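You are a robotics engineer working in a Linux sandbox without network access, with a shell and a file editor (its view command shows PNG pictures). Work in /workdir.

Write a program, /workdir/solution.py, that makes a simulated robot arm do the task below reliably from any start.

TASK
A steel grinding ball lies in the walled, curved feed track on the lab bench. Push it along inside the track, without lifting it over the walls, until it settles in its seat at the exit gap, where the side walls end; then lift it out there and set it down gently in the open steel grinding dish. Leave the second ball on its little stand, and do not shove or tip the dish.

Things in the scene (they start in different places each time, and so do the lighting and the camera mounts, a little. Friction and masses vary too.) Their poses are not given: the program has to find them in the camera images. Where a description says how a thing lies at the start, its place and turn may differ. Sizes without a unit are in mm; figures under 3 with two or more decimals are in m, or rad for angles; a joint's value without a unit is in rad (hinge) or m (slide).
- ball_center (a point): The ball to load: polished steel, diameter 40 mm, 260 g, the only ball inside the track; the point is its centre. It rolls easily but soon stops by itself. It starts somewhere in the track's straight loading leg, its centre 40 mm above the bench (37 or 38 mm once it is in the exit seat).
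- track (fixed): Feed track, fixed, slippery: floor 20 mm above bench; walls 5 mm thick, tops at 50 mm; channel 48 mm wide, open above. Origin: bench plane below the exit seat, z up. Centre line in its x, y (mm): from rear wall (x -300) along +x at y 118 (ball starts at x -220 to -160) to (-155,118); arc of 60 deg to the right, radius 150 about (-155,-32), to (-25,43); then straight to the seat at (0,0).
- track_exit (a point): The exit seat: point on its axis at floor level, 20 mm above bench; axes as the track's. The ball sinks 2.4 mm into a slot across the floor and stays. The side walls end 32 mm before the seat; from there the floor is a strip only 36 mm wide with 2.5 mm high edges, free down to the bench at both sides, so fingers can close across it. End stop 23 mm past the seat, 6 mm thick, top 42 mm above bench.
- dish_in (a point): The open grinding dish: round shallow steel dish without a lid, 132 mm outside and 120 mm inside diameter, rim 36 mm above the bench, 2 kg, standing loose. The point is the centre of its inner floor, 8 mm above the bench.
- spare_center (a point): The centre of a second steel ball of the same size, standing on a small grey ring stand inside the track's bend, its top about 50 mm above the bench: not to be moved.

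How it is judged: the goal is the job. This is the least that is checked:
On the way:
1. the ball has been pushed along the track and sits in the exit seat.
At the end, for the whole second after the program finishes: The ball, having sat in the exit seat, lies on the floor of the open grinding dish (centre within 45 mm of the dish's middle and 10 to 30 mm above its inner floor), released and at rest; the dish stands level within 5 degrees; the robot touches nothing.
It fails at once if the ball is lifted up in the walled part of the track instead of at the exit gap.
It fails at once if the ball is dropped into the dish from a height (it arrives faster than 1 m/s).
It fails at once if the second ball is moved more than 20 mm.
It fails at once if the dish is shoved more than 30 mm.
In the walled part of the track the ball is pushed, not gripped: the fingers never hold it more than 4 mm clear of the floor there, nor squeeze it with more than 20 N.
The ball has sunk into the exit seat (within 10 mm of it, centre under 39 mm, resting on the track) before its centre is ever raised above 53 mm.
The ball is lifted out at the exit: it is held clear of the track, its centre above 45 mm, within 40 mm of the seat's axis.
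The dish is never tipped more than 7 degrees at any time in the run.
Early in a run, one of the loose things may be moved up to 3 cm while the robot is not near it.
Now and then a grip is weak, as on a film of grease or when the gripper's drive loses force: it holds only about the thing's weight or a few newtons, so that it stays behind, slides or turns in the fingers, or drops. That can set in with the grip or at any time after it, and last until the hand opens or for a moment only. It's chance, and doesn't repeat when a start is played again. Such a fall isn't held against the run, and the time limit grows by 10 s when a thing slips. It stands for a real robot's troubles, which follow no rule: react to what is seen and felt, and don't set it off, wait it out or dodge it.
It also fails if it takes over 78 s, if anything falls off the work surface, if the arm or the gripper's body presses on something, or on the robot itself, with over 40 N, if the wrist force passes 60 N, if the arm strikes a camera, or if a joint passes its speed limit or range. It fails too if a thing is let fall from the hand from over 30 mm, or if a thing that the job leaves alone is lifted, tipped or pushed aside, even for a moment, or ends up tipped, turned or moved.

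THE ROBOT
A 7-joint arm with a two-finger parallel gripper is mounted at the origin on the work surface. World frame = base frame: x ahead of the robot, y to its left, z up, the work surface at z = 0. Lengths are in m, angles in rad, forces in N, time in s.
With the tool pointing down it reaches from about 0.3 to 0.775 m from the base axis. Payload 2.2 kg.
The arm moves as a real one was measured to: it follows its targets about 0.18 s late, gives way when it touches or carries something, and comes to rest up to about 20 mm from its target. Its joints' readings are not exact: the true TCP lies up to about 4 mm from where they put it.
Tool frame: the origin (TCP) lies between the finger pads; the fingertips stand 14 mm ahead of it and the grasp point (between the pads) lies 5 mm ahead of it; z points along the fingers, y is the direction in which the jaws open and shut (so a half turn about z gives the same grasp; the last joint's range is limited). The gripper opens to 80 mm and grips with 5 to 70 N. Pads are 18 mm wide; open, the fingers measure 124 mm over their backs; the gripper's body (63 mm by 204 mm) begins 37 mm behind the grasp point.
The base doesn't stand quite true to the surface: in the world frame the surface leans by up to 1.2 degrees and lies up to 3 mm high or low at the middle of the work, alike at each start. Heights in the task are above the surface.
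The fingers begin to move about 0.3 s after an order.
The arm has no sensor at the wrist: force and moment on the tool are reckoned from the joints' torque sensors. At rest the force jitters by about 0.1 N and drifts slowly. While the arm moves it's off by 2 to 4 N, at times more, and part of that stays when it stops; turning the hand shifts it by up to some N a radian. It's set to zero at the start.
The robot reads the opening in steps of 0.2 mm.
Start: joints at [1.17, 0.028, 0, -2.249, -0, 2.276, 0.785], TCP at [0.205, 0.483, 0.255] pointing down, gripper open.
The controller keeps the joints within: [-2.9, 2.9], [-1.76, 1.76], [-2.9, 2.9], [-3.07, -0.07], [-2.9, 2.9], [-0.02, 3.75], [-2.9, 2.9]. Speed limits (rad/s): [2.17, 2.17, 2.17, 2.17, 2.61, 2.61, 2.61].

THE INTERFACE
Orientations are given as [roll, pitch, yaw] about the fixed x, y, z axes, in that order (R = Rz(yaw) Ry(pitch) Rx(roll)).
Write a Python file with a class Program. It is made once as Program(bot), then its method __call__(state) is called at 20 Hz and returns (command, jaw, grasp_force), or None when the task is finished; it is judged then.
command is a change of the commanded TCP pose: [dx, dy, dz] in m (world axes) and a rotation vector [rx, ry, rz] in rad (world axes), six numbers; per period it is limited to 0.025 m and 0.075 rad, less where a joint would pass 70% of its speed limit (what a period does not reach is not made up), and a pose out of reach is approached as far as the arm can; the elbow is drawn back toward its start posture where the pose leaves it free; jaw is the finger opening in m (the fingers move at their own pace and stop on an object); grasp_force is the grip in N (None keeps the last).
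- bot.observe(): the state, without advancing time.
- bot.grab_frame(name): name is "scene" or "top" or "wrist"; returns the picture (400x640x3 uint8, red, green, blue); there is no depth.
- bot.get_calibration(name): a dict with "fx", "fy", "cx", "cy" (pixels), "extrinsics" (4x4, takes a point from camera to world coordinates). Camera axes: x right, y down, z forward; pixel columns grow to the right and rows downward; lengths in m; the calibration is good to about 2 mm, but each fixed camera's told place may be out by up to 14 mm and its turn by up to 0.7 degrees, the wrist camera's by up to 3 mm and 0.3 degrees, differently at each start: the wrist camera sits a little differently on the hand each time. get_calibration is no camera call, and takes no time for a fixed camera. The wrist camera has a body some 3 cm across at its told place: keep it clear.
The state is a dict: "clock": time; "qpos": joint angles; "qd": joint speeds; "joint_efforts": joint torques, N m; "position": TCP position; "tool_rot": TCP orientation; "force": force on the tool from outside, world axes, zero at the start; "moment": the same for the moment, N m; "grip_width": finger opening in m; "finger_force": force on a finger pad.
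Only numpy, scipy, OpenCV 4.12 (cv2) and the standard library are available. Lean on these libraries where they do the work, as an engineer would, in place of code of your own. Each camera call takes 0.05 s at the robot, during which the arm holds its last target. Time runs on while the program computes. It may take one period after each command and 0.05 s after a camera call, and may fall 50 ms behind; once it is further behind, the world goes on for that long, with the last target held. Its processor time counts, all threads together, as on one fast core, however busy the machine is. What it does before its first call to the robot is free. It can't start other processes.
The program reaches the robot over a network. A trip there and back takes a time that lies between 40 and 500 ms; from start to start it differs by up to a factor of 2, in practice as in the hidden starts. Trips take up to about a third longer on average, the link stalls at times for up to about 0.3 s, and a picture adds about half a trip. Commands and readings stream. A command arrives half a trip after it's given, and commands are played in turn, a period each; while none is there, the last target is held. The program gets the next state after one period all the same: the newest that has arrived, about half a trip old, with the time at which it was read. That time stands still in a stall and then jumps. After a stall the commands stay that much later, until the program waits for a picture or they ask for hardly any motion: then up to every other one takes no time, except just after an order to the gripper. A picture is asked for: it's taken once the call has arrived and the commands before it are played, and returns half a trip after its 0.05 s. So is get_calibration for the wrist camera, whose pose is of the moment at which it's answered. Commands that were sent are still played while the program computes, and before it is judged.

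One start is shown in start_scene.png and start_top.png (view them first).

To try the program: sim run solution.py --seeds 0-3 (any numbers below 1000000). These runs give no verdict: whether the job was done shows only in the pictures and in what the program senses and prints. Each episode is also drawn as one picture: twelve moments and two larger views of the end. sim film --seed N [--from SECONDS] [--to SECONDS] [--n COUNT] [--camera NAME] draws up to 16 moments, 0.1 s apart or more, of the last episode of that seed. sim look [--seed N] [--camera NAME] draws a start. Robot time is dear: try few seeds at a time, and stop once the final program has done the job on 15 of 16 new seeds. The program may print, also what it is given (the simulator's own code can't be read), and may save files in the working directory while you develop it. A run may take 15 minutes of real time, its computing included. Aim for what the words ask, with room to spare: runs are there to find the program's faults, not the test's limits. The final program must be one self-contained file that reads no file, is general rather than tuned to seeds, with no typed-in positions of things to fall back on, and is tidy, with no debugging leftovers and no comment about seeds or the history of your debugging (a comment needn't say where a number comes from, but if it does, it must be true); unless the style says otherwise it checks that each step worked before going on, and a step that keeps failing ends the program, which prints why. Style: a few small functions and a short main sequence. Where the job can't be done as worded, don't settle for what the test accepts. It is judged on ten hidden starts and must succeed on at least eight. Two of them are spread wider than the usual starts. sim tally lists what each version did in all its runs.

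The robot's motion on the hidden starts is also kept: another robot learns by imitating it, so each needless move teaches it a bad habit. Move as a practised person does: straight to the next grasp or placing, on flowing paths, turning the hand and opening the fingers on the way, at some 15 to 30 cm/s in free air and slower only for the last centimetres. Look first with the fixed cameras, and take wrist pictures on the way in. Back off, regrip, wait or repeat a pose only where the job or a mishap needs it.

View /workdir/start_scene.png

View /workdir/start_top.png

```bash
cd /workdir; ls -la; sim --help; sim run --help; sim look --help; sim film --help; nproc; python3 -c "import matplotlib; print('mpl')"
```

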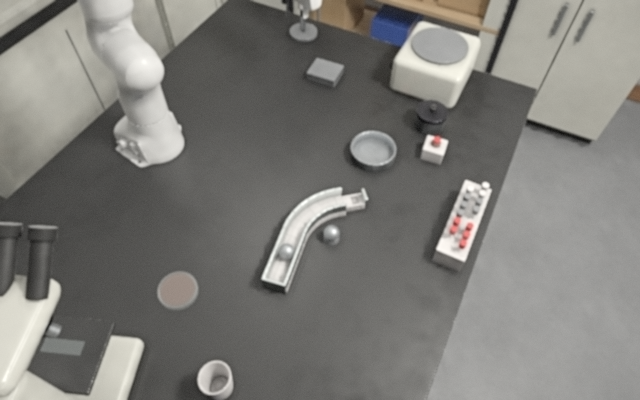

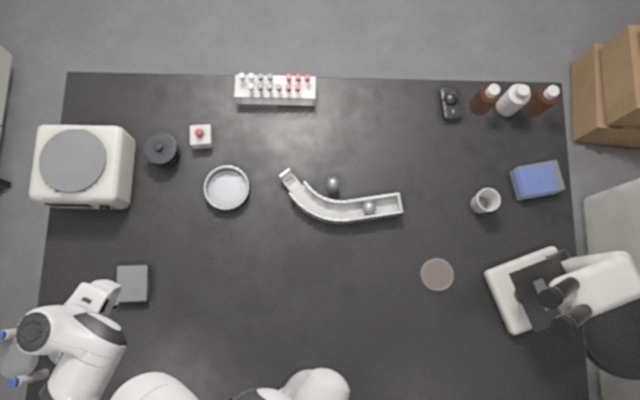

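```text
total 624
drwxr-xr-x  3 agent agent   4096 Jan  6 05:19 .
drwxr-xr-x 23 root  root    4096 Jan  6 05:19 ..
drwxr-xr-x  2 agent agent   4096 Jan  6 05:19 pics
-rw-r--r--  1 agent agent 314310 Jan  1  1970 start_scene.png
-rw-r--r--  1 agent agent 307439 Jan  1  1970 start_top.png
usage: sim [-h] {run,look,film,tally} ...

positional arguments:
  {run,look,film,tally}

options:
  -h, --help            show this help message and exit
usage: sim run [-h] [--seeds SEEDS] [--film] program

positional arguments:
  program

options:
  -h, --help     show this help message and exit
  --seeds SEEDS
  --film
usage: sim look [-h] [--seed SEED] [--camera CAMERA]

options:
  -h, --help       show this help message and exit
  --seed SEED
  --camera CAMERA
usage: sim film [-h] [--seed SEED] [--from START] [--to STOP] [--n N]
                [--camera CAMERA]

options:
  -h, --help       show this help message and exit
  --seed SEED
  --from START
  --to STOP
  --n N
  --camera CAMERA
4
Traceback (most recent call last):
  File "<string>", line 1, in <module>
    import matplotlib; print('mpl')
    ^^^^^^^^^^^^^^^^^
ModuleNotFoundError: No module named 'matplotlib'
```

```bash
cd /workdir; for s in 1 2 3 4 5 6; do sim look --seed $s --camera top; done; sim look --seed 1 --camera wrist; sim look --seed 1; ls -R pics; sim tally
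```

```text
picture: /workdir/pics/look_1.png
picture: /workdir/pics/look_2.png
picture: /workdir/pics/look_3.png
picture: /workdir/pics/look_4.png
picture: /workdir/pics/look_5.png
picture: /workdir/pics/look_6.png
picture: /workdir/pics/look_7.png
picture: /workdir/pics/look_8.png
pics:
look_1.png
look_2.png
look_3.png
look_4.png
look_5.png
look_6.png
look_7.png
look_8.png
no runs yet
```

```bash
cd /workdir; python3 -c "
import cv2,numpy as np
im=[cv2.imread(f'pics/look_{i}.png') for i in range(1,9)]
print([i.shape for i in im])
im=[cv2.resize(i,(640,400)) for i in im]
cv2.imwrite('m.png',np.vstack([np.hstack(im[i:i+2]) for i in range(0,8,2)]))"
```

View /workdir/m.png

```text
[(400, 640, 3), (400, 640, 3), (400, 640, 3), (400, 640, 3), (400, 640, 3), (400, 640, 3), (400, 640, 3), (400, 640, 3)]
```

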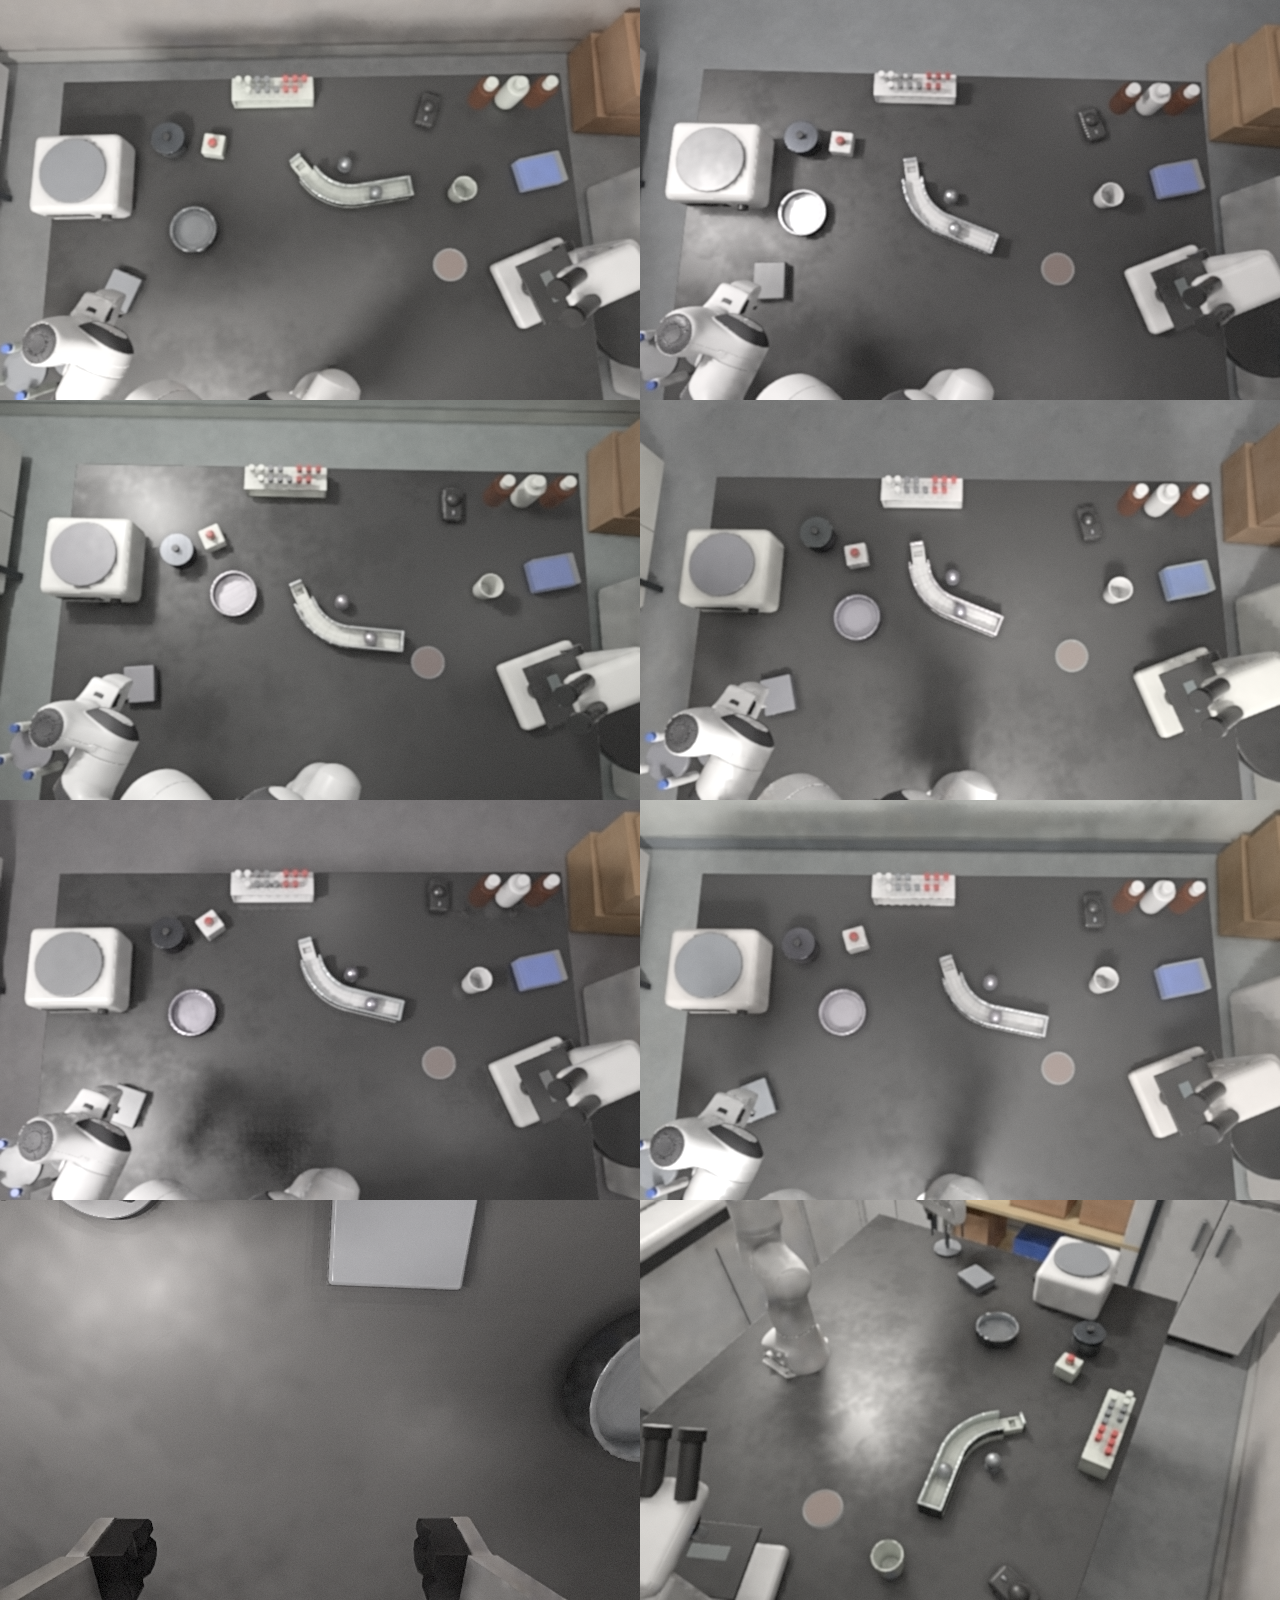

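```bash
cd /workdir; mkdir -p d; cat > probe.py <<'E'
import numpy as np, pickle, time, os, glob
class Program:
    def __init__(s,bot):
        s.bot=bot
    def __call__(s,st):
        b=s.bot; D={'st':st}
        for n in ('top','scene','wrist'):
            t=b.observe()['clock']
            D[n]=(b.grab_frame(n),b.get_calibration(n))
            print(n,t,b.observe()['clock'])
        k=len(glob.glob('/workdir/d/p*.pk'))
        pickle.dump(D,open(f'/workdir/d/p{k}_{os.getpid()}.pk','wb'))
        np.set_printoptions(precision=4,suppress=True)
        print(st); 
        for n in ('top','scene','wrist'): print(D[n][1])
        return None
E
sim run probe.py --seeds 0-1; ls d
```

```text
seed 0: ran (1.7 s)
  peaks (forces smoothed over 0.04 s; joint_speed as a share of its limit): {'wrist_N': 0.06, 'joint_speed': 0.0}
  printed:
    top 0.0 0.0917
    scene 0.0917 0.2167
    wrist 0.2167 0.3833
    {'clock': 0.0, 'qpos': array([ 1.1699,  0.0323,  0.0001, -2.2493, -0.    ,  2.2766,  0.7854]), 'qd': array([-0.0024, -0.0012, -0.0022, -0.0006,  0.001 ,  0.0037,  0.0003]), 'joint_efforts': array([ -0.5572, -30.0761,  -0.5085,  21.4099,   0.4793,   2.4384,
             0.0293]), 'position': array([0.2046, 0.4829, 0.2521]), 'tool_rot': array([-3.1416,  0.0051,  1.17  ]), 'force': array([0., 0., 0.]), 'moment': array([-0.0024, -0.0016, -0.0037]), 'finger_force': 0.0, 'grip_width': 0.08058499999999999}
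    {'fx': 468.16450628030657, 'fy': 468.16450628030657, 'cx': 310.7320413946095, 'cy': 207.45556630336804, 'extrinsics': array([[-0.0131, -0.9856,  0.1686,  0.304 ],
           [-0.9999,  0.0147,  0.0086, -0.0061],
           [-0.011 , -0.1684, -0.9857,  1.342 ],
           [ 0.    ,  0.    ,  0.    ,  1.    ]])}
    {'fx': 475.20439998681746, 'fy': 475.20439998681746, 'cx': 320.2783022475183, 'cy': 199.92772603826774, 'extrinsics': array([[ 0.8886,  0.3567, -0.2884,  0.874 ],
           [ 0.4586, -0.7038,  0.5425, -0.6728],
           [-0.0094, -0.6144, -0.789 ,  1.0701],
           [ 0.    ,  0.    ,  0.    ,  1.    ]])}
    {'fx': 371.52575883392797, 'fy': 371.52575883392797, 'cx': 312.6949083249213, 'cy': 199.22901698192132, 'extrinsics': array([[ 0.9204, -0.3639, -0.1426,  0.2413],
           [-0.3909, -0.8558, -0.3387,  0.5527],
           [ 0.0012,  0.3675, -0.93  ,  0.3308],
           [ 0.    ,  0.    ,  0.    ,  1.    ]])}
seed 1: ran (1.81 s)
  peaks (forces smoothed over 0.04 s; joint_speed as a share of its limit): {'wrist_N': 0.06, 'joint_speed': 0.0}
  printed:
    top 0.0 0.1167
    scene 0.1167 0.2583
    wrist 0.2583 0.475
    {'clock': 0.0, 'qpos': array([ 1.1699,  0.0323,  0.0001, -2.2493,  0.    ,  2.2766,  0.7854]), 'qd': array([-0.0021, -0.0003,  0.0023,  0.0015,  0.0013,  0.0019,  0.001 ]), 'joint_efforts': array([ -0.5566, -30.0719,  -0.5065,  21.4149,   0.483 ,   2.44  ,
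             0.0292]), 'position': array([0.2046, 0.4829, 0.2521]), 'tool_rot': array([-3.1416,  0.0051,  1.17  ]), 'force': array([0., 0., 0.]), 'moment': array([ 0.0036, -0.0083,  0.0024]), 'finger_force': 0.0, 'grip_width': 0.08058499999999999}
    {'fx': 468.16450628030657, 'fy': 468.16450628030657, 'cx': 310.7320413946095, 'cy': 207.45556630336804, 'extrinsics': array([[-0.0201, -0.9843,  0.1753,  0.2759],
           [-0.9996,  0.0234,  0.0169,  0.0069],
           [-0.0207, -0.1749, -0.9844,  1.358 ],
           [ 0.    ,  0.    ,  0.    ,  1.    ]])}
    {'fx': 475.20439998681746, 'fy': 475.20439998681746, 'cx': 320.2783022475183, 'cy': 199.92772603826774, 'extrinsics': array([[ 0.8903,  0.3504, -0.2909,  0.88  ],
           [ 0.4554, -0.6866,  0.5668, -0.6936],
           [-0.0012, -0.6371, -0.7708,  1.0253],
           [ 0.    ,  0.    ,  0.    ,  1.    ]])}
    {'fx': 371.52575883392797, 'fy': 371.52575883392797, 'cx': 312.6949083249213, 'cy': 199.22901698192132, 'extrinsics': array([[ 0.9204, -0.3639, -0.1426,  0.2413],
           [-0.3909, -0.8558, -0.3387,  0.5527],
           [ 0.0012,  0.3675, -0.93  ,  0.3308],
           [ 0.    ,  0.    ,  0.    ,  1.    ]])}
2 run
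p0_1281.pk
p1_1283.pk
```

```bash
cd /workdir; python3 -c "
import cv2,numpy as np,pickle,glob
R=[]
for f in sorted(glob.glob('d/p*.pk')):
    D=pickle.load(open(f,'rb'))
    a=D['top'][0][130:260,110:430]; b=D['scene'][0][110:350,200:470]
    R.append(cv2.resize(a,None,fx=4,fy=4,interpolation=cv2.INTER_CUBIC))
R.append(cv2.resize(np.clip(D['wrist'][0][280:,:]*2.,0,255).astype('u1'),None,fx=2,fy=2))
cv2.imwrite('m.png',np.vstack(R)[...,::-1])"
```

View /workdir/m.png

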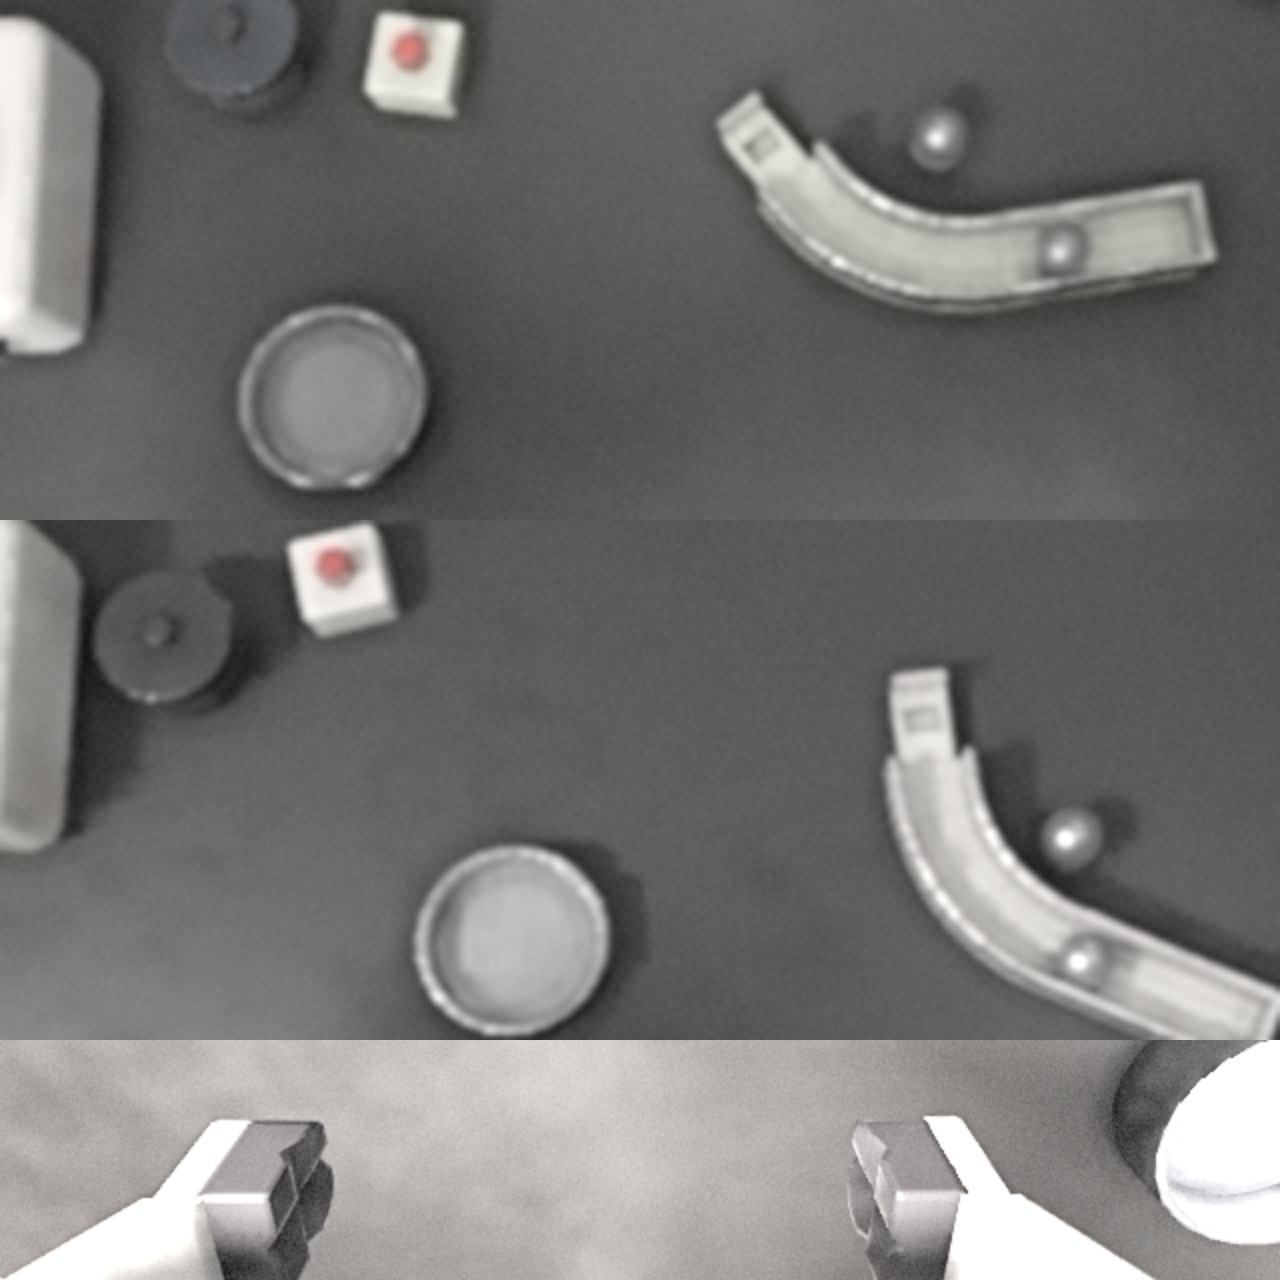

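```bash
cd /workdir; mkdir -p L; time (for s in $(seq 10 49); do p=$(sim look --seed $s --camera top | awk '{print $2}'); mv $p L/top_$s.png; done); ls L | wc -l
python3 -c "
import cv2,numpy as np
im=[cv2.imread(f'L/top_{i}.png')[70:310,80:480] for i in range(10,50)]
cv2.imwrite('m.png',np.vstack([np.hstack(im[i:i+5]) for i in range(0,40,5)]))"
```

View /workdir/m.png

```text
40

real	0m56.591s
user	0m0.930s
sys	0m0.227s
```

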